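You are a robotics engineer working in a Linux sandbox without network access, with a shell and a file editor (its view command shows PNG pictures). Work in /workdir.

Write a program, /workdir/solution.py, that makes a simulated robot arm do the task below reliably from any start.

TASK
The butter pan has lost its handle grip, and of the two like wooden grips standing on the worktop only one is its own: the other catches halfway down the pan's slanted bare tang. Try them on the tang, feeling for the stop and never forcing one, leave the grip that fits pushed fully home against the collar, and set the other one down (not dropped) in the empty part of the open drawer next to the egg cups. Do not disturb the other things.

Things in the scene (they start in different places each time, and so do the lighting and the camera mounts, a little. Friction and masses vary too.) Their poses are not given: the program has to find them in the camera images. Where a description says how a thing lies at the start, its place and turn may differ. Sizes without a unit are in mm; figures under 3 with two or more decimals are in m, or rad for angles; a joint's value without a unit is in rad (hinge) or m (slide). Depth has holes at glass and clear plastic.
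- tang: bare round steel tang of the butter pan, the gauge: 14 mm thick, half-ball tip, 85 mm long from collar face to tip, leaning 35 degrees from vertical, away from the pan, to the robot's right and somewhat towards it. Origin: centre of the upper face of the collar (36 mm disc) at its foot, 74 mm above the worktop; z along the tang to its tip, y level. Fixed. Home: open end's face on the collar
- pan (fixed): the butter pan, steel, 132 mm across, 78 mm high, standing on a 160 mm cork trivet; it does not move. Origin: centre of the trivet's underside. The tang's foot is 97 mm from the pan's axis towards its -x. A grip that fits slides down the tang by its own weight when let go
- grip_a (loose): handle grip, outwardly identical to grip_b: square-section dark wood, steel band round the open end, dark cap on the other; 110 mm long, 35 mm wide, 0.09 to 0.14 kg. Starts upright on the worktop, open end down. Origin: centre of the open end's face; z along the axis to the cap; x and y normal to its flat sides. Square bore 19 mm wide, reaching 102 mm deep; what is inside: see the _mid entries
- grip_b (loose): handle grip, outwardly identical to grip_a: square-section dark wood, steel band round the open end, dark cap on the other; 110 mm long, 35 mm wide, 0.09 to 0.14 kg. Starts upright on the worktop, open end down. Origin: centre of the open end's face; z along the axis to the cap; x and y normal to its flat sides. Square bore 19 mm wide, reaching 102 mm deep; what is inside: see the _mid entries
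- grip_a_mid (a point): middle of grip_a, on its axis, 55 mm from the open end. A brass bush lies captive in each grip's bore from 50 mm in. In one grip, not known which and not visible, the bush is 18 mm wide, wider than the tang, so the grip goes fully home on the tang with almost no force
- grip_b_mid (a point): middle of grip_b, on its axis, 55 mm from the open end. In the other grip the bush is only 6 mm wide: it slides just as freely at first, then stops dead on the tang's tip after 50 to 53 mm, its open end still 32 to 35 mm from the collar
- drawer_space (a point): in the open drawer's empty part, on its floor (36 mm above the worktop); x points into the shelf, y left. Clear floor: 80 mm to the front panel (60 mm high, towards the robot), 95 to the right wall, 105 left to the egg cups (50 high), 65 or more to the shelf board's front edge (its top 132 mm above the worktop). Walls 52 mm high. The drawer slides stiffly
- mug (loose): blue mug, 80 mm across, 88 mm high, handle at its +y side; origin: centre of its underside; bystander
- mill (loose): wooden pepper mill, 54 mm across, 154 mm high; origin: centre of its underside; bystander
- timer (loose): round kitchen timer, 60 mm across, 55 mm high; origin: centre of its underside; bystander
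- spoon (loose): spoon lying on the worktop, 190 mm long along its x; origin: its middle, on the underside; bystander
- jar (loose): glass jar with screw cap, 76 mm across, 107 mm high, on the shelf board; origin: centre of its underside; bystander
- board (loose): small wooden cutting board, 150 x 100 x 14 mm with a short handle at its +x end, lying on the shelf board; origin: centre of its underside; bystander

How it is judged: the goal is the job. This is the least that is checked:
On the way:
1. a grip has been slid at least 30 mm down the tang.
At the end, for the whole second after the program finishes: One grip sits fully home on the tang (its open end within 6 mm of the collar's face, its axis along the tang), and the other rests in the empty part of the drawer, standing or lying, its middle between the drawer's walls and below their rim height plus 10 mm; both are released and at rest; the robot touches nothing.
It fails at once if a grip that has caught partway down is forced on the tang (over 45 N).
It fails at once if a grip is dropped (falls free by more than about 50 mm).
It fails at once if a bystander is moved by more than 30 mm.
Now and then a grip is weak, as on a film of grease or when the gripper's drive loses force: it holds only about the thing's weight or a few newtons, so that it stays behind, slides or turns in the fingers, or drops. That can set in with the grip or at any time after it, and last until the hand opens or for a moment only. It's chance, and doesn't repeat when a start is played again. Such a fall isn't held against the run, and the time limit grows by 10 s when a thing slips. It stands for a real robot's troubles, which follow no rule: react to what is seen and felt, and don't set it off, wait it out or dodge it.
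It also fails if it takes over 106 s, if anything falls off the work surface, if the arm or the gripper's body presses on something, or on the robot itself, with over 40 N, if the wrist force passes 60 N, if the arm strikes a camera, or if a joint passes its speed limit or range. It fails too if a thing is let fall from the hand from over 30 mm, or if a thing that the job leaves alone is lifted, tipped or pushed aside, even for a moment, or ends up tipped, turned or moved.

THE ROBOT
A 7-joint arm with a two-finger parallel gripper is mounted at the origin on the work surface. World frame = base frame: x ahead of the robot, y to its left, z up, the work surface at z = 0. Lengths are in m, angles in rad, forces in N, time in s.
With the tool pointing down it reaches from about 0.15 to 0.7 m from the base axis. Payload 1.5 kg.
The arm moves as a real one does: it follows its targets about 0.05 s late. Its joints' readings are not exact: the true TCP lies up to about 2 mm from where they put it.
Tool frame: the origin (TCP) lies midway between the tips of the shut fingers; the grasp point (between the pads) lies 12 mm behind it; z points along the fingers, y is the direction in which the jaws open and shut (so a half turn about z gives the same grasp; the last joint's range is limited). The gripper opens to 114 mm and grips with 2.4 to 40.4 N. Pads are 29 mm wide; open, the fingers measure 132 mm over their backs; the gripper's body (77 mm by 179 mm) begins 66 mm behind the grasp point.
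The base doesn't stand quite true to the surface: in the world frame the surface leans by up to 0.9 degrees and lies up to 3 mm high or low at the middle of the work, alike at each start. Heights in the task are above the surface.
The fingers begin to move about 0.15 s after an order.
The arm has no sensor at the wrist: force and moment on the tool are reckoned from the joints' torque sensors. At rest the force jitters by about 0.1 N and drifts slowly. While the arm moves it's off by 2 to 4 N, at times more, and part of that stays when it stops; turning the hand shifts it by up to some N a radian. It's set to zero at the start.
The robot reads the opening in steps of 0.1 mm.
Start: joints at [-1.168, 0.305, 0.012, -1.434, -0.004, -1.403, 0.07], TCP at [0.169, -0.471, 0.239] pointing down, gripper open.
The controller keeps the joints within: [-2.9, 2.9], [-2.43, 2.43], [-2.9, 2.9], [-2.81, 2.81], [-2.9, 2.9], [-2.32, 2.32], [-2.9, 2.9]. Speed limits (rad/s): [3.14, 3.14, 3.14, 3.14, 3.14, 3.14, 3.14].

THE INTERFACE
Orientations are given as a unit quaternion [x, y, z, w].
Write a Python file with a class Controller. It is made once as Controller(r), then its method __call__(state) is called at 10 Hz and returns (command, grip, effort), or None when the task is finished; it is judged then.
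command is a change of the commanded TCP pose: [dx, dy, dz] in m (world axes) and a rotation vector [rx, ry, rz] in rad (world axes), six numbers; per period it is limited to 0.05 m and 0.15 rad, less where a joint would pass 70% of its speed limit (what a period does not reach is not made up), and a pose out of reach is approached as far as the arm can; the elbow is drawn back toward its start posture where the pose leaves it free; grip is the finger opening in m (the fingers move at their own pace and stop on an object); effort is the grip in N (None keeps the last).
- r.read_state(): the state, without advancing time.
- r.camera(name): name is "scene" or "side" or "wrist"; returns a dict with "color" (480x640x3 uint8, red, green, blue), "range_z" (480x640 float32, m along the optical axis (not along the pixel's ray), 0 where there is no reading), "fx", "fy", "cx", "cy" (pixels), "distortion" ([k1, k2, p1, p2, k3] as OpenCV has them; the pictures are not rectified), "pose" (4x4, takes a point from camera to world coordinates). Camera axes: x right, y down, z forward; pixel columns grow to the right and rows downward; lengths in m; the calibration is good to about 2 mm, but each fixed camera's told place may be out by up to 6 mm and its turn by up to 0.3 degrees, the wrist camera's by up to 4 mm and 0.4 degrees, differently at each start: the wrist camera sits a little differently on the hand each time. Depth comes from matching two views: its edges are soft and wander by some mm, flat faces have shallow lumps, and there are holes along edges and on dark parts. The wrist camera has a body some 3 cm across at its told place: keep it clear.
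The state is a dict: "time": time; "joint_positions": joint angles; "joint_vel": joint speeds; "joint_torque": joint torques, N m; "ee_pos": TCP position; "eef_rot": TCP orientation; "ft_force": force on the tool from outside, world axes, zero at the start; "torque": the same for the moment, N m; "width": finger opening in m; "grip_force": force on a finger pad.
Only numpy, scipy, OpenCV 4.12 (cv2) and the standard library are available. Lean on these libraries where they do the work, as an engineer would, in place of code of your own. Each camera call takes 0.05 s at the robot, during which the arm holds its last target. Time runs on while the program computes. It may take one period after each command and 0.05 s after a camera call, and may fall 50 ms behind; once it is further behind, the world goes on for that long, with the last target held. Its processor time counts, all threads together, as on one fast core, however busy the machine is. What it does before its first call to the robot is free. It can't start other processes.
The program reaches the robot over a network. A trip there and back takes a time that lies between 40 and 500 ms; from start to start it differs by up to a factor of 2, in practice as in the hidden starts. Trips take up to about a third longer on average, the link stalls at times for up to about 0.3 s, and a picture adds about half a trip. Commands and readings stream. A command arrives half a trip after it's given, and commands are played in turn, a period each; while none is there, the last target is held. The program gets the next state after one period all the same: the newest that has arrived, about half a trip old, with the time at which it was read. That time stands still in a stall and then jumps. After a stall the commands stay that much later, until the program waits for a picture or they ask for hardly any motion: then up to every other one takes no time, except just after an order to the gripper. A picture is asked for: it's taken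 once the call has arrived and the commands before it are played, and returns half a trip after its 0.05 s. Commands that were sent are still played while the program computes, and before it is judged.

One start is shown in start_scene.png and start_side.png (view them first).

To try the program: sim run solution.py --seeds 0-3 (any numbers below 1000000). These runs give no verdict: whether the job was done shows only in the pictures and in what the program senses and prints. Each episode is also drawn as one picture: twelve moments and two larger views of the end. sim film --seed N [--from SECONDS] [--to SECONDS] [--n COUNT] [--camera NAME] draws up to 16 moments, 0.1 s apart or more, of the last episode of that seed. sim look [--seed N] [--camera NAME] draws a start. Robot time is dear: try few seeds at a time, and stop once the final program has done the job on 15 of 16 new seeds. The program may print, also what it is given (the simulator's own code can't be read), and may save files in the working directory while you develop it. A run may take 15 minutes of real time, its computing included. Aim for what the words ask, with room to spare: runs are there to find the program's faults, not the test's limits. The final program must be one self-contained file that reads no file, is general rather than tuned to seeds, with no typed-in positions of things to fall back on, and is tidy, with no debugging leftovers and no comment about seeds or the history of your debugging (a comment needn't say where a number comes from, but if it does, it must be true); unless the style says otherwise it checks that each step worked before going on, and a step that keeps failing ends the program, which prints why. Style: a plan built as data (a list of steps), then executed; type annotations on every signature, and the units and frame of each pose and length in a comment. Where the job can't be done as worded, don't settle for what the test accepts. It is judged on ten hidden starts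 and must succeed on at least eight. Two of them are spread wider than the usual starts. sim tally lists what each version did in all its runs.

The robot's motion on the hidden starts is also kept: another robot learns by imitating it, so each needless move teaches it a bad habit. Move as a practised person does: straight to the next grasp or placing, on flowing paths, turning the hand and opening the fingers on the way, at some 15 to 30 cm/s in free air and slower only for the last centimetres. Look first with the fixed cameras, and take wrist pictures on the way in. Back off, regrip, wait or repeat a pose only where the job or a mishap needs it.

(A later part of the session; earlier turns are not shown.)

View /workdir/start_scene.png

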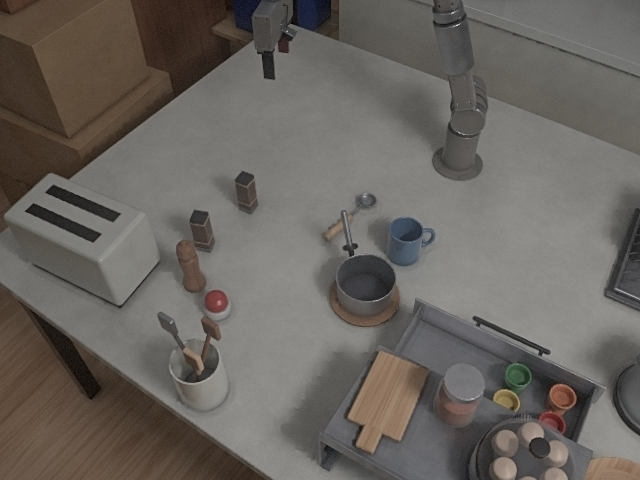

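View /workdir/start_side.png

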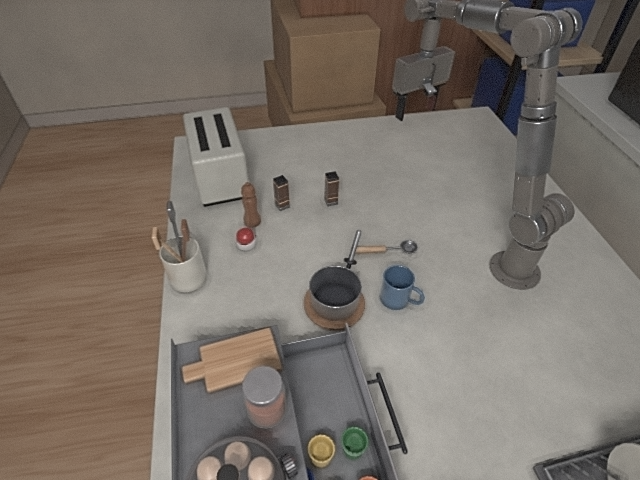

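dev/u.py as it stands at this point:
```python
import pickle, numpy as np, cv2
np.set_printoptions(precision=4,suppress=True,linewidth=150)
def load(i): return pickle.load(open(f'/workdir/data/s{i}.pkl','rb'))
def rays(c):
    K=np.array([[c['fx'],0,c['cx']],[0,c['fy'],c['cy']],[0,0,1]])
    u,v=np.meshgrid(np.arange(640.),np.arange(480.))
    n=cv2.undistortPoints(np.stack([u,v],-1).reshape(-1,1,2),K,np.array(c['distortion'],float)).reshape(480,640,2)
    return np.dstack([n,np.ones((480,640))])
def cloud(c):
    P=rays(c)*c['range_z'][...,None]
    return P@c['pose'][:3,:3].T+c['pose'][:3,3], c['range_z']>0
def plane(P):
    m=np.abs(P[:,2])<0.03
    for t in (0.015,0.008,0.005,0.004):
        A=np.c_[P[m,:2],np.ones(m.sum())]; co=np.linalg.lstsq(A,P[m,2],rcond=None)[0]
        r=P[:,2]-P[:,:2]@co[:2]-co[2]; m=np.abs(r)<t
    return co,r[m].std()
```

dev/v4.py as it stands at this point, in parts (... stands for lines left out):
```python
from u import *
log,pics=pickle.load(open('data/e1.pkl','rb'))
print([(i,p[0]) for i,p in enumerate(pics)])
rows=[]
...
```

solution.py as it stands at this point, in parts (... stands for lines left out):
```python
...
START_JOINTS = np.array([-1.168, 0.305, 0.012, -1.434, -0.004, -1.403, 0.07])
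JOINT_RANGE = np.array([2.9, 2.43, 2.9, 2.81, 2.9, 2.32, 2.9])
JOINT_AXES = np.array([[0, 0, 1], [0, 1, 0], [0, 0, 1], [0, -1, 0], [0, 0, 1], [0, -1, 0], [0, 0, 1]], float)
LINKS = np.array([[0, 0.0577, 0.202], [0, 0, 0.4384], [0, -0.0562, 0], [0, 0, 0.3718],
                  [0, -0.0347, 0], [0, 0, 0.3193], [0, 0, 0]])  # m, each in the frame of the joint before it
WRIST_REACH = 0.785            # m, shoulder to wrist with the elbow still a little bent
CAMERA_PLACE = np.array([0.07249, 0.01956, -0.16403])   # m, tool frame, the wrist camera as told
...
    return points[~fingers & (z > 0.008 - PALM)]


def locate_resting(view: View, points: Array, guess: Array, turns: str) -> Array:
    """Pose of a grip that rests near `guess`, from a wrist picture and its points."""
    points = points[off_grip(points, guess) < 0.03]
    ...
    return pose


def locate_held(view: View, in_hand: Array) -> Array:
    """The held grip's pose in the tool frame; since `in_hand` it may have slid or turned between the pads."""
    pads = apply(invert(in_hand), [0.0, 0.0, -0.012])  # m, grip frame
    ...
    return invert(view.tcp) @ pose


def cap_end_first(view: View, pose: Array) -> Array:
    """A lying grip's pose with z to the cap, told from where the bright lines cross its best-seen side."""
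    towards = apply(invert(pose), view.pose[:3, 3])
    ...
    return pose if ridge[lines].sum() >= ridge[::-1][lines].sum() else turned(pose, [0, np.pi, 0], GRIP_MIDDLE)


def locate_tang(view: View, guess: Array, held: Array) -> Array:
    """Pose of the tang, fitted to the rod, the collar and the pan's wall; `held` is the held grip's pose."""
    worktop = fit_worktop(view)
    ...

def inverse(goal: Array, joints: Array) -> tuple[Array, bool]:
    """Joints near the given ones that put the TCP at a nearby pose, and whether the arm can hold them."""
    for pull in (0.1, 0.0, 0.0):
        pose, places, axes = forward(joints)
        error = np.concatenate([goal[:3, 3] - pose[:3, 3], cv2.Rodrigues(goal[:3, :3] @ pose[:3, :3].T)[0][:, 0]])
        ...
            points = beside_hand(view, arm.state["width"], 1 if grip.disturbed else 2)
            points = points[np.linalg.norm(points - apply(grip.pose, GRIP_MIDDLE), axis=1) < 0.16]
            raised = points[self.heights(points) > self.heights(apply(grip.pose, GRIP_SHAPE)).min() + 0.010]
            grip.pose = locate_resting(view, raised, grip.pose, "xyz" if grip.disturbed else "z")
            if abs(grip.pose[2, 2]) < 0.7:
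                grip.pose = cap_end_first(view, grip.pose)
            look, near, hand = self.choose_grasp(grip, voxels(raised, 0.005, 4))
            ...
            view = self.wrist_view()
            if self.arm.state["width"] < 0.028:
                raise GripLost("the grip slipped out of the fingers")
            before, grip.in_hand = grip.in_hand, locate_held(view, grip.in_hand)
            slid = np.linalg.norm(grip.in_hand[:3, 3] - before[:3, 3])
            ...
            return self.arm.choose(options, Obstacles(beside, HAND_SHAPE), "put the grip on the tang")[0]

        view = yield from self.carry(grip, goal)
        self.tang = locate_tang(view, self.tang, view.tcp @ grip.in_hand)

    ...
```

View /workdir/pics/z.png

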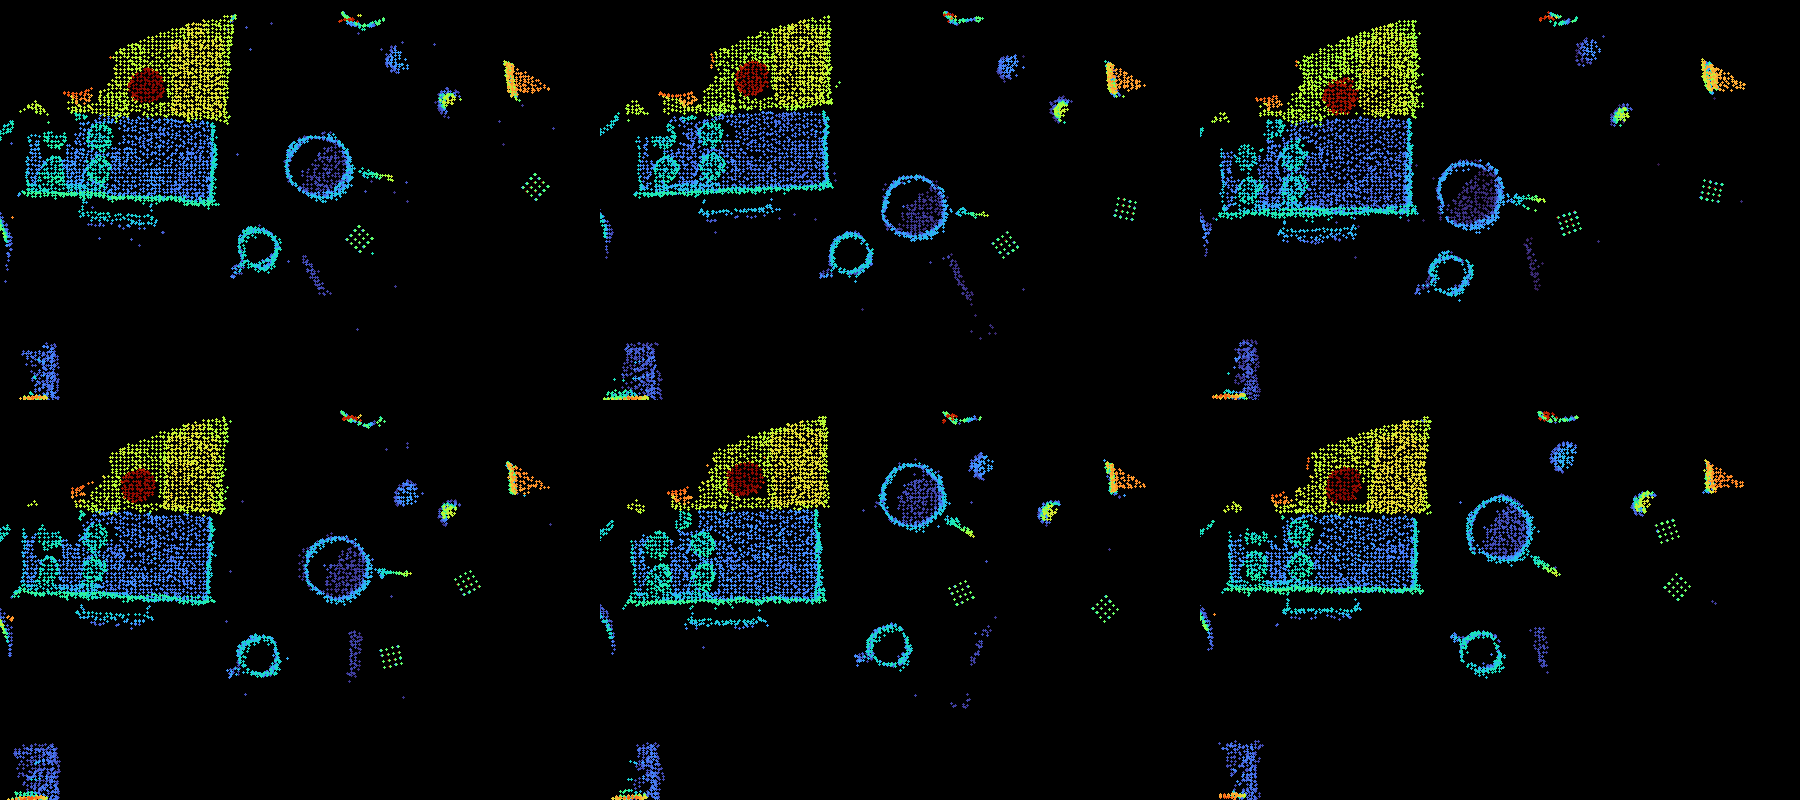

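```bash
cd /workdir; sed -i 's/\[\[0, 0.0577, 0.202\], \[0, 0, 0.4384\], \[0, -0.0562, 0\], \[0, 0, 0.3718\],/[[0, 0.05766, 0.20198], [0, 0, 0.43839], [0, -0.05619, 0], [0, 0, 0.37177],/; s/\[0, 0, 0.3193\]/[0, 0, 0.31931]/' solution.py
cat > dev/t4.py <<'E'
import sys; sys.path.insert(0,'/workdir')
from u import load,pickle
from solution import *
def inv(goal,joints,p,w):
    for pull in (p, 0.0, 0.0):
        pose, places, axes = forward(joints)
        error = np.concatenate([goal[:3, 3] - pose[:3, 3], cv2.Rodrigues(goal[:3, :3] @ pose[:3, :3].T)[0][:, 0]])
        jacobian = np.vstack([np.cross(axes, pose[:3, 3] - places).T, axes.T])
        drift = pull * (START_JOINTS - joints)*w
        joints = joints + drift + jacobian.T @ np.linalg.solve(jacobian @ jacobian.T + 1e-4 * np.eye(6), error - jacobian @ drift)
    return joints
log,pics=pickle.load(open('data/e1.pkl','rb'))
for w in ([1]*7,[0,0,1,0,0,0,0],[0,1,1,1,0,0,0],[0,1,1,1,1,1,0]):
  for p in (0,0.003,0.01,0.03,0.1):
    q=log[0][0]['joint_positions']; E=[]
    for l in log:
        s=l[0]; q=inv(pose_of(Rotation.from_quat(s['eef_rot']).as_matrix(),s['ee_pos']),q,p,np.array(w)); E.append(abs(q-s['joint_positions']))
    print(w,p,np.max(E,0))
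E
python3 dev/t4.py
```

```text
[1, 1, 1, 1, 1, 1, 1] 0 [0.4897 0.0527 0.9003 0.161  0.5379 0.1043 0.3728]
[1, 1, 1, 1, 1, 1, 1] 0.003 [0.4762 0.0493 0.8715 0.1567 0.5213 0.0975 0.3612]
[1, 1, 1, 1, 1, 1, 1] 0.01 [0.4593 0.0442 0.8373 0.1515 0.5011 0.0891 0.3469]
[1, 1, 1, 1, 1, 1, 1] 0.03 [0.4477 0.041  0.8151 0.1481 0.4875 0.0829 0.3371]
[1, 1, 1, 1, 1, 1, 1] 0.1 [0.4474 0.0393 0.8099 0.1474 0.4871 0.0824 0.3368]
[0, 0, 1, 0, 0, 0, 0] 0 [0.4897 0.0527 0.9003 0.161  0.5379 0.1043 0.3728]
[0, 0, 1, 0, 0, 0, 0] 0.003 [0.4095 0.0335 0.7271 0.134  0.4417 0.0741 0.3042]
[0, 0, 1, 0, 0, 0, 0] 0.01 [0.2693 0.0258 0.4727 0.0902 0.2869 0.0389 0.1954]
[0, 0, 1, 0, 0, 0, 0] 0.03 [0.101  0.0165 0.1258 0.0245 0.0772 0.0109 0.0511]
[0, 0, 1, 0, 0, 0, 0] 0.1 [0.1984 0.0204 0.2751 0.0469 0.134  0.0363 0.0867]
[0, 1, 1, 1, 0, 0, 0] 0 [0.4897 0.0527 0.9003 0.161  0.5379 0.1043 0.3728]
[0, 1, 1, 1, 0, 0, 0] 0.003 [0.4069 0.0332 0.721  0.1332 0.4385 0.0736 0.3019]
[0, 1, 1, 1, 0, 0, 0] 0.01 [0.2698 0.0249 0.4736 0.0904 0.2875 0.039  0.1958]
[0, 1, 1, 1, 0, 0, 0] 0.03 [0.0898 0.0139 0.1593 0.0311 0.0983 0.0085 0.0648]
[0, 1, 1, 1, 0, 0, 0] 0.1 [0.1652 0.0156 0.2279 0.0377 0.1013 0.028  0.0689]
[0, 1, 1, 1, 1, 1, 0] 0 [0.4897 0.0527 0.9003 0.161  0.5379 0.1043 0.3728]
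[0, 1, 1, 1, 1, 1, 0] 0.003 [0.396  0.0337 0.695  0.1299 0.4252 0.0725 0.2923]
[0, 1, 1, 1, 1, 1, 0] 0.01 [0.2574 0.0253 0.452  0.086  0.2718 0.0385 0.1846]
[0, 1, 1, 1, 1, 1, 0] 0.03 [0.0939 0.0113 0.1736 0.0326 0.0934 0.0109 0.0609]
[0, 1, 1, 1, 1, 1, 0] 0.1 [0.0807 0.0121 0.1515 0.029  0.083  0.0111 0.0517]
```

```bash
cd /workdir; python3 - <<'E'
s=open('solution.py').read()
s=s.replace("for pull in (0.1, 0.0, 0.0):","for pull in (0.06, 0.0, 0.0):")
s=s.replace("drift = pull * (START_JOINTS - joints)\n","drift = pull * (START_JOINTS - joints) * (np.arange(7) == 2)  # the elbow is drawn to its start posture\n")
open('solution.py','w').write(s)
E
cat > dev/tail.py <<'E'

import pickle as _pk, time as _t, traceback as _tb
_Base=Controller
class _R:
    def __init__(s,r,o): s.r=r; s.o=o
    def read_state(s): return s.r.read_state()
    def camera(s,n):
        c=s.r.camera(n); s.o.pics.append((n,c,s.r.read_state(),len(s.o.log))); return c
def _wrap(name,fmt):
    f=globals()[name]
    def g(*a,**k):
        r=f(*a,**k); print('           #',name,fmt(r,a)); return r
    globals()[name]=g
np.set_printoptions(precision=1,suppress=True)
_wrap('locate_held',lambda r,a:f"{r[:3,3]*1e3} ang {np.degrees(np.arctan2(-r[0,2],-r[2,2])):.1f} sup {a[0].support([a[0].tcp@r],0.004)[0]:.2f}")
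_wrap('locate_resting',lambda r,a:f"{r[:3,3]*1e3} d {(r[:3,3]-a[2][:3,3])*1e3} rot {np.degrees(turn_between(a[2],r))} sup {a[0].support([r],0.004)[0]:.2f}")
_wrap('locate_tang',lambda r,a:f"tip {apply(r,UP*.085)*1e3} d {(apply(r,UP*.085)-apply(a[1],UP*.085))*1e3} az {np.degrees(azimuth(r[:3,2])):.1f} was {np.degrees(azimuth(a[1][:3,2])):.1f}")
_wrap('cap_end_first',lambda r,a:f"{r[:3,2]} flipped {r is not a[1]}")
_mp=make_plan
class Controller(_Base):
    def __init__(s,r):
        s.pics=[]; s.log=[]; super().__init__(_R(r,s)); s.job=s.motion.gi_frame.f_locals['self']
    def stack(s):
        g=s.motion; n=[]
        while g is not None and hasattr(g,'gi_code'): n.append(g.gi_code.co_name); g=g.gi_yieldfrom
        return n
    def inject(s,st,out): return out
    def __call__(s,st):
        try: out=super().__call__(st)
        except Exception: print(_tb.format_exc()); out=None
        if out is not None: out=s.inject(st,out)
        s.log.append((st,s.arm.target.copy(),s.arm.opening,s.stack()))
        if out is None:
            fn='/workdir/data/r_%d.pkl'%(_t.time_ns()//1000%10**9); _pk.dump((s.log,s.pics),open(fn,'wb')); print(fn)
        return out
E
cat > dev/go.sh <<'E'
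#!/bin/bash
cd /workdir; cat solution.py dev/tail.py $2 > dev/run.py; sim run dev/run.py --seeds $1
E
chmod +x dev/go.sh; dev/go.sh 0-2
```

```text
seed 0: ran (25.85 s, 1.44 s of it while the program computed)
  peaks (forces smoothed over 0.04 s; joint_speed as a share of its limit): {'wrist_N': 15.68, 'joint_speed': 0.3}
  printed:
      0.0 s  survey
      0.6 s  pick grip 1
               # locate_resting [ 531.5 -474.7   -4.4] d [ 5.5 -4.8 -0.6] rot [-0.   0.  -2.7] sup 1.00
      5.6 s  aim_at_tang grip 1
               # locate_held [ 0.5  1.3 69.6] ang -0.1 sup 1.00
               # locate_tang tip [ 546.3 -182.6  142. ] d [-0.3 -0.3 -1.4] az -98.9 was -97.7
      7.8 s  try_on grip 1
             a stop at 84.3 mm
               # locate_held [ 0.6  1.  69.6] ang 0.0 sup 1.00
             grip 1 fits
     13.0 s  pick grip 2
               # locate_resting [ 419.9 -124.    -1.5] d [-2.1 -6.  -2.4] rot [ 0.  -0.1  4.3] sup 1.00
     17.4 s  aim_at_drawer grip 2
               # locate_held [ 0.3  0.2 69. ] ang -0.3 sup 1.00
     20.1 s  set_down grip 2
     22.4 s  finish
    done: one grip is home on the tang and the other is in the drawer
    /workdir/data/r_14155483.pkl
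seed 1: ran (33.97 s, 1.9 s of it while the program computed)
  peaks (forces smoothed over 0.04 s; joint_speed as a share of its limit): {'wrist_N': 20.34, 'joint_speed': 0.37}
  printed:
      0.0 s  survey
      0.6 s  pick grip 1
               # locate_resting [ 403.  -211.6   -2.4] d [-7.  -1.6  3.1] rot [-0.  -0.   1.6] sup 1.00
      5.8 s  aim_at_tang grip 1
               # locate_held [ 0.6 -2.7 69.4] ang -0.2 sup 1.00
               # locate_tang tip [ 465.8 -170.4  144.1] d [-3.4  4.2  5.5] az -95.3 was -96.0
      7.6 s  try_on grip 1
             a stop at 53.1 mm
             grip 1 catches
     10.9 s  aim_at_drawer grip 1
               # locate_held [ 0.5 -1.9 69.5] ang -0.2 sup 1.00
     14.9 s  set_down grip 1
     17.1 s  pick grip 2
               # locate_resting [ 475.1 -448.3   -4.2] d [-6.8  1.6  3.7] rot [-0.  -0.   4.1] sup 1.00
     23.0 s  aim_at_tang grip 2
               # locate_held [-2.9 -2.3 68.9] ang -0.4 sup 1.00
               # locate_tang tip [ 466.5 -170.2  144.3] d [0.8 0.2 0.2] az -95.2 was -95.3
     25.1 s  try_on grip 2
             a stop at 84.9 mm
               # locate_held [-2.8 -1.7 68.9] ang -0.4 sup 1.00
             grip 2 fits
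     30.9 s  finish
    done: one grip is home on the tang and the other is in the drawer
    /workdir/data/r_23675417.pkl
seed 2: ran (35.89 s, 2.06 s of it while the program computed)
  peaks (forces smoothed over 0.04 s; joint_speed as a share of its limit): {'wrist_N': 18.54, 'joint_speed': 0.32}
  printed:
      0.0 s  survey
      0.7 s  pick grip 1
               # locate_resting [ 446.9 -146.4   -2.8] d [-7.  -8.4  6.5] rot [ 0.   0.1 -6.3] sup 1.00
      6.0 s  aim_at_tang grip 1
               # locate_held [ 1.2  1.6 83.3] ang -0.1 sup 1.00
               # locate_tang tip [485.4 -86.3 141.5] d [-14.8   0.1   6.2] az -97.9 was -94.3
      8.1 s  try_on grip 1
             a stop at 55.4 mm
             grip 1 catches
     11.6 s  aim_at_drawer grip 1
               # locate_held [ 1.6  0.7 81.5] ang 0.3 sup 0.97
     15.2 s  set_down grip 1
     17.6 s  pick grip 2
               # locate_resting [ 511.  -432.8   -5.1] d [ -7.  -10.8   7.6] rot [-0.  -0.   1.7] sup 1.00
     24.0 s  aim_at_tang grip 2
               # locate_held [-0.1  0.2 69.6] ang -0.0 sup 0.95
               # locate_tang tip [485.7 -85.8 141.6] d [0.4 0.5 0.1] az -97.7 was -97.9
     26.4 s  try_on grip 2
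             a stop at 85.0 mm
               # locate_held [-0.  -0.  69.5] ang -0.0 sup 0.98
             grip 2 fits
     32.6 s  finish
    done: one grip is home on the tang and the other is in the drawer
    /workdir/data/r_29653467.pkl
seed 0 drawn, picture: /workdir/pics/film_13_0.png
seed 1 drawn, picture: /workdir/pics/film_13_1.png
seed 2 drawn, picture: /workdir/pics/film_13_2.png
3 run
```

View /workdir/pics/film_13_2.png

```bash
cd /workdir; cat > dev/lg.py <<'E'
import sys; sys.path.insert(0,'/workdir')
from u import pickle
from solution import *
log,pics=pickle.load(open(sys.argv[1],'rb')); a,b=float(sys.argv[2]),float(sys.argv[3])
np.set_printoptions(precision=1); pi={p[3] for p in pics}; prev=log[0][1]; pp=log[0][0]
for i,(st,cmd,g,stk) in enumerate(log):
    if a<=st['time']<=b:
        print('P' if i in pi else ' ',f"{st['time']:.2f}",cmd[:3,3]*1e3,f"v{np.linalg.norm(cmd[:3,3]-prev[:3,3])*1e3:.1f} w{np.linalg.norm(turn_between(prev,cmd))*10:.1f}",'lag',cmd[:3,:3].T@(st['ee_pos']-cmd[:3,3])*1e3,'F',cmd[:3,:3].T@st['ft_force'],f"{st['width']*1e3:.1f} {st['grip_force']:.0f}",'/'.join(stk[1:3]))
    prev=cmd
E
python3 dev/lg.py data/r_29653467.pkl 0 19
```

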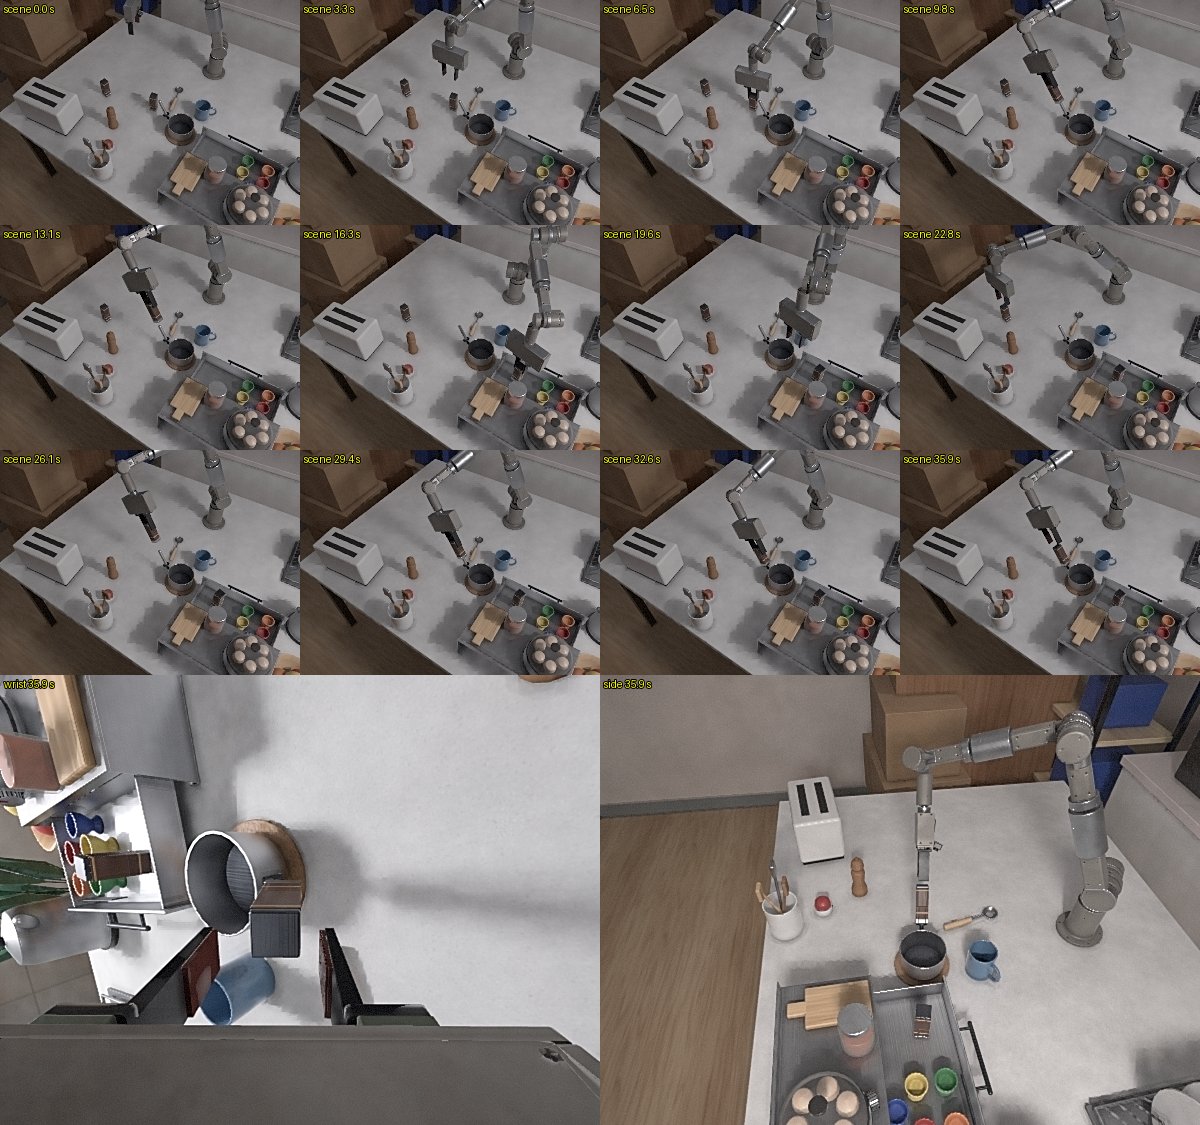

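```text
P 0.00 [ 170.8 -468.5  237.9] v0.0 w0.0 lag [ 0.3 -1.3  1.4] F [0. 0. 0.] 114.2 0 pick/travel
  1.50 [ 176.  -462.4  236.5] v8.1 w0.3 lag [4.  5.7 0. ] F [ 1.7 -0.3 -0.7] 114.2 0 pick/travel
  1.56 [ 184.6 -452.3  234.1] v13.5 w0.5 lag [ 9.2 17.9 -2.4] F [ 1.7 -0.2 -0.7] 114.2 0 pick/travel
  1.69 [ 196.8 -438.2  230.8] v18.9 w0.7 lag [14.7 35.9 -5.8] F [ 1.5  0.5 -0.3] 114.2 0 pick/travel
  1.78 [ 212.4 -420.1  226.6] v24.3 w0.8 lag [ 17.8  59.8 -10.8] F [0.6 0.8 0.9] 114.2 0 pick/travel
  1.89 [ 229.7 -400.   221.8] v27.0 w0.9 lag [ 13.8  83.7 -14.7] F [ 0.2  0.8 -0.4] 107.3 0 pick/travel
  1.96 [ 247.1 -379.8  217.1] v27.0 w0.9 lag [  7.  102.8 -18.2] F [ 0.3  1.4 -0.4] 100.2 0 pick/travel
  2.08 [ 264.4 -359.7  212.3] v27.0 w0.9 lag [  0.3 104.  -19.1] F [ 0.3  1.1 -0.6] 86.2 0 pick/travel
  2.20 [ 281.7 -339.5  207.6] v27.0 w0.9 lag [ -9.  101.3 -19. ] F [-0.1  1.7  0.7] 73.0 0 pick/travel
  2.29 [ 299.1 -319.4  202.9] v27.0 w0.9 lag [-19.1 102.3 -19.7] F [ 0.1  0.8 -0.7] 64.3 0 pick/travel
  2.40 [ 316.4 -299.2  198.1] v27.0 w0.9 lag [-28.   96.9 -19.4] F [ 0.5 -0.2 -0.8] 62.2 0 pick/travel
  2.50 [ 333.7 -279.1  193.4] v27.0 w0.9 lag [-36.   92.3 -19.6] F [0.6 0.4 0.6] 62.0 0 pick/travel
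  2.60 [ 351.1 -258.9  188.6] v27.0 w0.9 lag [-45.2  89.4 -19.9] F [ 1.2 -0.  -1.1] 62.0 0 pick/travel
  2.70 [ 368.4 -238.8  183.9] v27.0 w0.9 lag [-55.7  87.8 -20.2] F [ 0.6  1.  -0.6] 62.0 0 pick/travel
  2.80 [ 385.8 -218.6  179.1] v27.0 w0.9 lag [-64.9  82.9 -20.3] F [-0.2  0.2  0.8] 62.0 0 pick/travel
  2.88 [ 403.1 -198.5  174.4] v27.0 w0.9 lag [-76.8  81.  -21.7] F [-0.6  0.4  1.2] 62.0 0 pick/travel
  3.00 [ 419.8 -179.1  169.8] v26.0 w0.9 lag [-79.2  70.6 -22.5] F [-0.4  0.6 -1.3] 62.0 0 pick/travel
  3.07 [ 433.3 -163.4  166.2] v21.0 w0.7 lag [-89.   66.7 -24. ] F [-0.7  0.6 -0.2] 62.0 0 pick/travel
  3.17 [ 443.3 -151.8  163.4] v15.6 w0.5 lag [-82.3  54.5 -21.9] F [ 0.6  1.8 -0.3] 62.0 0 pick/travel
  3.28 [ 449.9 -144.1  161.6] v10.2 w0.4 lag [-67.2  41.4 -17.6] F [0.9 0.3 0.6] 62.0 0 pick/travel
  3.40 [ 452.9 -140.6  160.8] v4.8 w0.2 lag [-47.5  23.3 -11.5] F [ 0.6 -1.3  0.5] 62.0 0 pick/travel
  3.48 [ 453.2 -140.3  160.7] v0.4 w0.0 lag [-31.4  14.1  -8. ] F [-1.2  0.8 -0. ] 62.0 0 pick/travel
P 3.59 [ 452.7 -140.8  158.8] v2.0 w0.1 lag [-15.2   4.7  -6.5] F [ 1.   1.  -0.7] 62.0 0 pick/follow
  4.18 [ 451.5 -142.2  153.3] v5.9 w0.2 lag [ 0.   1.  -7.5] F [-0.  -0.  -1.5] 62.0 0 pick/follow
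  4.34 [ 450.1 -143.8  145. ] v8.6 w0.2 lag [  2.9  -1.7 -15.8] F [ 1.7 -0.4 -0.5] 62.0 0 pick/follow
  4.43 [ 448.8 -145.3  134. ] v11.1 w0.2 lag [  5.6  -4.2 -26.6] F [ 1.3 -1.4 -1.5] 62.0 0 pick/follow
  4.55 [ 447.4 -146.8  120.5] v13.7 w0.2 lag [  8.1  -5.4 -38.7] F [ 0.1 -0.9 -2.1] 62.0 0 pick/follow
  4.65 [ 446.6 -147.7  106.7] v13.9 w0.1 lag [  9.8  -4.8 -47.4] F [ 0.   0.9 -0.8] 62.0 0 pick/follow
  4.73 [ 446.5 -147.7   96.3] v10.4 w0.0 lag [  7.3  -4.2 -50.1] F [ 1.  -1.2 -1. ] 62.0 0 pick/follow
  4.73 [ 446.5 -147.6   88.8] v7.6 w0.0 lag [  7.3  -4.2 -57.7] F [ 1.  -1.2 -1. ] 62.0 0 pick/follow
  4.93 [ 446.5 -147.6   83.8] v5.0 w0.0 lag [  1.5  -1.5 -38.1] F [-1.1 -0.8  1.9] 62.0 0 pick/follow
  5.02 [ 446.5 -147.5   81.4] v2.4 w0.0 lag [ -0.1  -1.3 -38.7] F [ 0.6 -2.3  0.1] 62.0 0 pick/follow
  5.15 [ 446.5 -147.5   81.2] v0.2 w0.0 lag [  2.8   0.1 -27.2] F [ 1.  -0.1 -0.3] 62.0 0 pick/follow
  5.25 [ 446.5 -147.5   81.2] v0.0 w0.0 lag [ -0.7  -0.6 -15.9] F [-0.1 -0.4  1.4] 62.0 0 pick/wait_for
  5.35 [ 446.5 -147.5   81.2] v0.0 w0.0 lag [ 0.1 -0.1 -8.1] F [-1.8 -1.1 -1. ] 62.0 0 pick/wait_for
  5.44 [ 446.5 -147.5   81.2] v0.0 w0.0 lag [ 0.4  0.  -3.4] F [-0.5 -1.5  0.3] 62.0 0 pick/wait_for
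  5.53 [ 446.5 -147.5   81.2] v0.0 w0.0 lag [ 0.2  0.1 -0.8] F [-0.6 -0.9  0.1] 62.0 0 pick/wait_for
  5.64 [ 446.5 -147.5   81.2] v0.0 w0.0 lag [-0. -0.  0.] F [-0.1 -1.1 -0.9] 56.6 0 pick/wait_for
  5.72 [ 446.5 -147.5   81.2] v0.0 w0.0 lag [-0.5 -0.2  0.3] F [ 0.1  0.1 -1.1] 48.9 0 pick/wait_for
  5.81 [ 446.5 -147.5   81.2] v0.0 w0.0 lag [-1.1 -0.5  0.6] F [-0.2 -0.3 -1.5] 38.7 0 pick/wait_for
  5.95 [ 446.5 -147.5   82.5] v1.3 w0.0 lag [-1.2 -0.6  2. ] F [-0.2 -0.7 -1.4] 35.1 22 aim_at_tang/carry
  6.04 [ 446.5 -147.5   86.4] v3.9 w0.0 lag [-1.2 -0.5  5.9] F [-0.2 -0.9 -0.6] 34.9 21 aim_at_tang/carry
  6.15 [ 446.6 -147.6   93.6] v7.2 w0.0 lag [-1.3 -0.3 13. ] F [ 0.2 -0.9  0.3] 34.9 20 aim_at_tang/carry
  6.23 [ 447.  -147.7  106. ] v12.4 w0.1 lag [-1.6  0.  25.3] F [ 0.9 -0.3  0.3] 34.9 20 aim_at_tang/carry
  6.34 [ 447.8 -147.9  123.8] v17.8 w0.2 lag [-2.3  1.  42.9] F [1.  0.9 1.5] 34.9 20 aim_at_tang/carry
  6.43 [ 448.9 -148.3  145.7] v21.9 w0.3 lag [-3.9  2.9 63.9] F [ 0.1 -0.2  1.5] 34.9 20 aim_at_tang/carry
  6.53 [ 450.3 -148.8  170.4] v24.7 w0.4 lag [-6.5  6.5 86.6] F [-0.1  0.4  1.6] 34.9 20 aim_at_tang/carry
  6.65 [ 452.5 -149.5  193.8] v23.5 w0.5 lag [ -9.7  12.1 101.9] F [ 0.2 -0.4  2.6] 34.9 20 aim_at_tang/carry
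  6.74 [ 455.3 -150.4  212. ] v18.4 w0.7 lag [-12.9  18.5 107.6] F [ 1.2 -0.4  2. ] 34.9 20 aim_at_tang/carry
  6.84 [ 458.8 -151.5  224.8] v13.3 w0.9 lag [-15.6  24.9 101.6] F [0.3 0.7 3. ] 34.9 20 aim_at_tang/carry
  6.93 [ 462.8 -152.8  232.2] v8.5 w1.0 lag [-17.6  29.3  87.7] F [-0.7 -0.8  2. ] 34.9 20 aim_at_tang/carry
  7.00 [ 466.6 -154.   234.2] v4.5 w1.0 lag [-18.8  30.4  72.6] F [-0.9  1.6  0.9] 34.9 20 aim_at_tang/carry
  7.13 [ 469.7 -155.   234.2] v3.2 w0.8 lag [-17.4  19.1  42.6] F [ 1. -0.  2.] 34.9 20 aim_at_tang/carry
  7.22 [ 471.7 -155.6  234.2] v2.1 w0.5 lag [-16.3  10.2  24.7] F [-0.1  1.5  2. ] 34.9 20 aim_at_tang/carry
  7.34 [ 472.7 -156.   234.2] v1.0 w0.3 lag [-13.4   2.3   9.5] F [-0.6 -1.   2.3] 34.9 20 aim_at_tang/carry
  7.45 [ 472.8 -156.   234.2] v0.1 w0.0 lag [-10.3   1.2   0.5] F [-0.8  0.5  2.3] 34.9 20 aim_at_tang/carry
P 7.56 [ 473.  -155.3  233.6] v0.9 w0.0 lag [-6.7  2.8 -3.5] F [-0.7 -0.6  0.7] 34.9 20 try_on/feel
  8.46 [ 473.4 -153.3  231.9] v2.7 w0.1 lag [-0.1  0.1 -3. ] F [2.4 1.1 1.2] 34.9 20 try_on/feel
  8.56 [ 474.1 -150.1  229.2] v4.2 w0.1 lag [-0.4  0.9 -6.9] F [0.5 1.7 1.3] 34.9 20 try_on/feel
  8.66 [ 474.9 -146.4  225.8] v5.1 w0.1 lag [ -0.5   1.4 -11.6] F [0.5 1.6 0.1] 34.9 20 try_on/feel
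  8.75 [ 475.7 -142.2  221.6] v6.0 w0.1 lag [  0.6   2.8 -17.1] F [1.4 1.8 0.6] 34.9 20 try_on/feel
  8.81 [ 476.5 -138.1  217.3] v6.0 w0.1 lag [  0.3   4.7 -21.1] F [ 1.3  1.6 -0.5] 34.9 20 try_on/feel
  8.94 [ 477.  -134.9  213.3] v5.1 w0.0 lag [ -0.3   4.6 -21.1] F [0.6 1.1 2. ] 34.9 20 try_on/feel
  9.06 [ 477.4 -132.3  209.6] v4.5 w0.0 lag [ -0.3   3.3 -20.8] F [ 0.1 -0.   0.5] 34.9 20 try_on/feel
  9.11 [ 477.8 -129.7  206. ] v4.5 w0.0 lag [ -0.4   3.  -22.8] F [-0.5  0.6  0.7] 34.9 20 try_on/feel
  9.26 [ 478.  -128.3  204. ] v2.4 w0.0 lag [ -0.2   1.  -16.7] F [0.3 1.6 1.5] 34.9 20 try_on/feel
  9.36 [ 478.  -127.8  203.3] v0.9 w0.0 lag [ -0.2   0.3 -12.7] F [ 0.1 -0.8  0.3] 34.9 20 try_on/feel
  9.44 [ 478.1 -127.7  203. ] v0.3 w0.0 lag [  0.1   0.4 -10.2] F [ 0.2  1.4 -0.7] 34.9 20 try_on/feel
  9.50 [ 478.1 -127.1  202.3] v0.9 w0.0 lag [-0.1  0.4 -8.5] F [-0.4  1.3  0.1] 34.9 20 try_on/feel
  9.62 [ 478.5 -124.5  198.6] v4.5 w0.0 lag [-0.1 -0.1 -8.2] F [-0.4 -0.5  0.3] 34.9 20 try_on/feel
  9.76 [ 478.9 -121.9  194.9] v4.5 w0.0 lag [  0.   -0.2 -10.5] F [-0.2 -0.1  0.4] 34.9 20 try_on/feel
  9.86 [ 479.2 -119.4  191.3] v4.5 w0.0 lag [  0.2  -0.6 -14.4] F [0.  0.5 1. ] 34.9 20 try_on/feel
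  9.96 [ 479.4 -117.7  188.9] v2.9 w0.0 lag [  0.3  -0.7 -16.4] F [-0.4  2.   1.1] 34.9 20 try_on/feel
  10.00 [ 479.6 -116.8  187.7] v1.5 w0.0 lag [  0.5  -0.6 -17.2] F [-0.2  0.8 -0.1] 34.9 20 try_on/feel
  10.13 [ 479.9 -114.6  184.5] v4.0 w0.0 lag [ -0.    0.2 -15.8] F [0.9 1.7 0.5] 34.9 20 try_on/feel
  10.25 [ 480.2 -112.   180.8] v4.5 w0.0 lag [ -0.2   0.3 -15.3] F [-0.7  2.   0.4] 34.9 20 try_on/feel
  10.36 [ 480.6 -109.6  177.4] v4.1 w0.0 lag [ -0.1  -0.2 -15.7] F [0.  1.  0.6] 34.9 20 try_on/feel
  10.44 [ 480.8 -108.2  175.4] v2.5 w0.0 lag [ -0.1  -0.3 -16.6] F [0.7 1.2 0.5] 34.9 20 try_on/feel
  10.53 [ 480.9 -107.   173.7] v2.0 w0.0 lag [  0.2  -0.  -16.9] F [-0.4  0.9 -0.3] 34.9 20 try_on/feel
  10.66 [ 481.3 -104.6  170.3] v4.2 w0.0 lag [  0.1  -0.6 -15.7] F [ 1.2 -0.9  0.7] 34.9 20 try_on/feel
  10.74 [ 481.6 -102.3  167.1] v3.9 w0.0 lag [  0.2  -1.  -15.8] F [0.6 1.9 0.6] 34.9 20 try_on/feel
  10.86 [ 481.9 -100.   163.8] v4.1 w0.0 lag [  0.1  -0.7 -15.7] F [-0.9  0.6  0.4] 34.9 20 try_on/feel
  10.96 [482.1 -98.7 162. ] v2.3 w0.0 lag [  0.1  -0.4 -15.6] F [1.1 1.7 0. ] 34.9 20 try_on/feel
  11.00 [482.2 -98.2 161.3] v0.8 w0.0 lag [  0.2  -0.2 -15.3] F [ 0.5  1.8 -0.4] 34.9 20 try_on/feel
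  11.15 [482.2 -98.1 161.1] v0.3 w0.0 lag [ 0.  -0.2 -9.1] F [-0.  -0.3  1.6] 34.9 20 try_on/feel
  11.26 [482.3 -96.9 159.4] v2.1 w0.0 lag [ 0.3  0.1 -7.8] F [ 0.4 -1.  -2.8] 34.9 20 try_on/feel
  11.32 [482.4 -96.2 158.5] v1.1 w0.0 lag [ 0.4  1.3 -8.4] F [-0.5  0.2 -5.2] 34.9 22 try_on/feel
  11.43 [482.1 -98.6 161.8] v4.1 w0.0 lag [ 0.5  1.7 -4.1] F [ -1.7  -1.4 -11.5] 34.9 22 try_on/feel
  11.56 [ 481.8 -100.9  165.1] v4.1 w0.0 lag [0.5 1.7 0.1] F [ -1.7  -1.  -12.5] 34.9 22 try_on/feel
  11.63 [ 481.7 -101.6  166.2] v1.3 w0.0 lag [0.4 1.7 1.5] F [ -1.3  -1.9 -15.2] 34.9 22 aim_at_drawer/carry
  11.93 [ 481.4 -103.9  169.3] v3.9 w0.0 lag [0.4 1.7 5.2] F [-0.  -0.9 -8.5] 34.9 22 aim_at_drawer/carry
  12.03 [ 480.8 -107.6  174.6] v6.5 w0.0 lag [-0.5  1.5 11.5] F [ 1.8  0.6 -3.5] 34.9 22 aim_at_drawer/carry
  12.12 [ 480.1 -112.8  182. ] v9.1 w0.0 lag [-0.9  1.4 20.5] F [ 1.   0.9 -0.7] 34.9 22 aim_at_drawer/carry
  12.22 [ 479.2 -119.6  191.6] v11.7 w0.0 lag [-1.2  0.9 31.9] F [1.6 1.1 0.3] 34.9 22 aim_at_drawer/carry
  12.32 [ 478.1 -127.   202.2] v13.0 w0.0 lag [-1.5 -0.9 43.2] F [0.7 1.8 0.9] 34.9 22 aim_at_drawer/carry
  12.43 [ 477.1 -134.5  212.8] v13.0 w0.0 lag [-0.3 -2.2 51.6] F [0.4 2.4 2.8] 34.9 22 aim_at_drawer/carry
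  12.52 [ 476.6 -138.4  223.1] v11.0 w0.0 lag [-0.9  1.5 53.2] F [1.1 1.5 1.9] 34.9 22 aim_at_drawer/carry
  12.62 [ 477.2 -135.7  232.8] v10.2 w0.1 lag [-0.9  8.8 46.4] F [-1.2 -0.6  0.7] 34.9 22 aim_at_drawer/carry
  12.72 [ 478.9 -126.3  241.8] v13.1 w0.2 lag [-1.7 21.9 34.9] F [1.4 1.4 1.2] 34.9 22 aim_at_drawer/carry
  12.82 [ 481.6 -110.2  248.9] v17.8 w0.3 lag [-2.7 39.6 20.7] F [-0.7  0.  -0.1] 34.9 22 aim_at_drawer/carry
  12.91 [485.4 -87.3 253.9] v23.8 w0.3 lag [-4.4 63.   3.7] F [-0.   2.   0.7] 34.9 22 aim_at_drawer/carry
  13.01 [489.8 -61.1 257. ] v26.7 w0.4 lag [ -4.7  83.2 -12.9] F [-0.1  1.6  1.5] 34.9 22 aim_at_drawer/carry
  13.10 [494.2 -34.7 258.6] v26.8 w0.4 lag [ -4.6  99.5 -25.4] F [0.3 2.  0.3] 34.9 22 aim_at_drawer/carry
  13.22 [498.6  -8.1 258.8] v27.0 w0.4 lag [ -2.1 105.6 -35.9] F [0.8 1.2 0.1] 34.9 22 aim_at_drawer/carry
  13.32 [503.   18.6 258.8] v27.0 w0.4 lag [ -0.8 107.2 -39.1] F [0.4 1.7 0.3] 34.9 22 aim_at_drawer/carry
  13.42 [507.4  45.2 258.8] v27.0 w0.4 lag [  0.5 109.6 -39.1] F [0.2 1.5 1. ] 34.9 22 aim_at_drawer/carry
  13.53 [511.8  71.8 258.8] v27.0 w0.4 lag [  1.2 103.8 -35.4] F [-0.5  1.2  0.6] 34.9 22 aim_at_drawer/carry
  13.60 [516.3  98.5 258.8] v27.0 w0.4 lag [  2.2 112.2 -33.8] F [ 0.9 -1.1  2.2] 34.9 22 aim_at_drawer/carry
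  13.66 [520.7 125.1 258.8] v27.0 w0.4 lag [  3.4 125.5 -32.4] F [0.2 0.6 1.5] 34.9 22 aim_at_drawer/carry
  13.83 [525.  151.1 256.9] v26.4 w0.4 lag [  3.  108.8 -25.2] F [0.4 1.2 2.2] 34.9 22 aim_at_drawer/carry
  13.92 [529.1 175.8 251.5] v25.6 w0.4 lag [  1.2 111.6 -26.3] F [1.6 0.9 2.8] 34.9 22 aim_at_drawer/carry
  14.00 [533.  199.2 242.7] v25.4 w0.3 lag [  1.4 111.5 -33. ] F [0.  1.6 1.4] 34.9 22 aim_at_drawer/carry
  14.11 [536.7 221.5 230.4] v25.7 w0.3 lag [  1.8 103.7 -41.7] F [0.3 0.5 1.5] 34.9 22 aim_at_drawer/carry
  14.22 [539.9 241.  215.9] v24.6 w0.3 lag [  1.9  93.2 -51.5] F [0.  0.1 1.2] 34.9 22 aim_at_drawer/carry
  14.30 [542.4 255.9 203.2] v19.7 w0.2 lag [  1.5  89.  -59.1] F [ 0.5 -2.1 -1. ] 34.9 22 aim_at_drawer/carry
  14.38 [544.2 266.8 194. ] v14.3 w0.2 lag [  0.9  80.  -61. ] F [-1.  -1.4  0.2] 34.9 22 aim_at_drawer/carry
  14.46 [545.3 273.5 188.3] v8.9 w0.1 lag [  0.2  70.  -58.6] F [ 1.  -0.2  2.4] 34.9 22 aim_at_drawer/carry
  14.57 [545.8 276.2 186. ] v3.5 w0.0 lag [ -1.8  49.2 -46.5] F [-0.1 -0.5  0. ] 34.9 22 aim_at_drawer/carry
  14.72 [545.8 276.2 186. ] v0.0 w0.0 lag [ -6.7  18.  -24.1] F [-0.1 -0.7  1.2] 34.9 22 aim_at_drawer/carry
P 14.83 [545.8 276.2 184.2] v1.8 w0.0 lag [ -6.2   5.3 -14.8] F [-1.   0.3  1.3] 34.9 22 set_down/feel
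  15.47 [545.7 276.  178.9] v5.4 w0.0 lag [-0.4 -0.1 -7.6] F [-0.  -0.7 -0.9] 34.9 22 set_down/feel
  15.57 [545.7 275.8 170.6] v8.3 w0.0 lag [ -0.4  -0.5 -15.7] F [-1.3 -1.2 -0.5] 34.9 22 set_down/feel
  15.68 [545.7 275.6 159.8] v10.8 w0.0 lag [ -0.4  -0.5 -26.4] F [-0.4 -0.7  0.1] 34.9 22 set_down/feel
  15.77 [545.7 275.3 147.7] v12.1 w0.0 lag [  0.4  -1.3 -37.9] F [-0.4 -1.8  0.9] 34.9 22 set_down/feel
  15.90 [545.7 275.2 136.6] v11.2 w0.0 lag [  2.   -3.1 -44. ] F [-0.6 -1.1 -0.2] 34.9 22 set_down/feel
  16.01 [545.7 275.2 128.1] v8.5 w0.0 lag [  1.6  -2.8 -42.5] F [-0.5  0.7 -0.3] 34.9 22 set_down/feel
  16.07 [545.7 275.2 121.7] v6.4 w0.0 lag [  1.   -2.  -42.2] F [-0.4 -0.5  1.9] 34.9 22 set_down/feel
  16.19 [545.7 275.2 117.7] v4.0 w0.0 lag [ -0.5   0.1 -30.7] F [ 1.  -1.5  1. ] 34.9 22 set_down/feel
  16.30 [545.7 275.3 115.1] v2.7 w0.0 lag [ -0.2   0.  -21.4] F [-0.1 -1.2  2. ] 34.9 22 set_down/feel
  16.38 [545.7 275.3 113.8] v1.3 w0.0 lag [  0.   -0.1 -17.4] F [ 0.2 -0.1  0.8] 34.9 22 set_down/feel
  16.50 [545.7 275.3 113.1] v0.7 w0.0 lag [-0.   0.  -9.4] F [ 1.2 -1.1  1.7] 34.9 22 set_down/feel
  16.60 [545.7 275.3 112.7] v0.4 w0.0 lag [ 0.   0.1 -6.5] F [-1.6 -1.3 -5. ] 34.9 22 set_down/feel
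  16.70 [545.7 275.3 112.4] v0.2 w0.0 lag [ 0.3  0.  -6.6] F [ -1.6   0.6 -10. ] 34.9 22 set_down/feel
  16.78 [545.7 275.3 115.7] v3.3 w0.0 lag [ 0.3  0.1 -3.3] F [ -2.2   1.5 -11. ] 34.9 22 set_down/feel
  16.79 [545.7 275.2 119. ] v3.3 w0.0 lag [ 0.3  0.1 -0. ] F [ -2.1   1.5 -11. ] 34.9 22 set_down/feel
  17.00 [545.7 275.2 119. ] v0.0 w0.0 lag [0.3 0.1 0. ] F [ -2.3   1.7 -13.3] 34.9 22 set_down/release
  17.08 [545.7 275.2 119. ] v0.0 w0.0 lag [0.3 0.1 0. ] F [ -2.4   1.5 -13.2] 34.9 22 set_down/release
  17.19 [545.7 275.2 119. ] v0.0 w0.0 lag [0.3 0.1 0. ] F [ -2.4   1.2 -13.3] 34.9 22 set_down/release
  17.28 [545.7 275.2 119. ] v0.0 w0.0 lag [ 0.2  0.1 -0. ] F [-0.9  0.6 -7.7] 34.9 22 set_down/release
  17.36 [545.7 275.2 119. ] v0.0 w0.0 lag [ 0.1  0.1 -0.1] F [-0.3 -0.1 -2.5] 34.9 22 set_down/release
  17.50 [545.7 275.2 119. ] v0.0 w0.0 lag [ 0.2  0.1 -0.1] F [ 0.5  0.1 -1.4] 34.9 22 set_down/release
  17.57 [545.7 275.2 120.3] v1.3 w0.0 lag [-0.5  0.2  2.3] F [0.2 0.2 0.5] 39.5 0 pick/travel
  17.89 [545.7 275.2 124.2] v3.9 w0.0 lag [-0.7  0.8  5.7] F [-0.4 -0.2  0.4] 61.8 0 pick/travel
  18.01 [545.7 275.1 130.7] v6.5 w0.0 lag [-0.4  0.4 11.9] F [ 0.4 -0.1  0.2] 62.0 0 pick/travel
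  18.10 [545.7 274.9 139.8] v9.1 w0.0 lag [-0.3  0.3 20.8] F [ 0.1 -0.1  0.1] 62.0 0 pick/travel
  18.20 [545.7 274.8 151.7] v11.9 w0.0 lag [-0.   0.1 31.6] F [ 0.5 -1.1 -0.9] 62.0 0 pick/travel
  18.25 [545.7 274.6 167.2] v15.5 w0.0 lag [-0.2  0.3 46. ] F [-0.  -1.  -0.9] 62.0 0 pick/travel
  18.37 [545.6 273.7 184.7] v17.5 w0.0 lag [-0.3 -0.4 60.7] F [-1.9 -1.   0.7] 62.0 0 pick/travel
  18.52 [545.4 268.1 200.2] v16.5 w0.0 lag [-1.1 -5.9 62.5] F [-0.4 -0.4  2.2] 62.0 0 pick/travel
  18.60 [545.  257.1 213.1] v17.0 w0.0 lag [ -3.1 -16.6  64.6] F [0.4 0.1 1.1] 62.0 0 pick/travel
  18.72 [544.3 240.7 223.2] v19.3 w0.0 lag [ -6.  -32.3  56.5] F [-0.5 -0.   2.3] 62.0 0 pick/travel
  18.80 [543.4 218.9 228.5] v22.4 w0.0 lag [-10.  -53.2  47.3] F [-0.6 -1.3  0.2] 62.0 0 pick/travel
  18.87 [542.3 192.5 229. ] v26.4 w0.0 lag [-15.1 -77.7  37.3] F [ 0.6 -0.9  0.4] 62.0 0 pick/travel
  18.97 [541.2 165.6 229. ] v27.0 w0.0 lag [-20.3 -98.7  26.9] F [-0.9 -1.7  1.9] 62.0 0 pick/travel
  18.97 [540.1 138.6 229. ] v27.0 w0.0 lag [ -25.4 -125.2   27.2] F [-0.9 -1.7  1.9] 62.0 0 pick/travel
```

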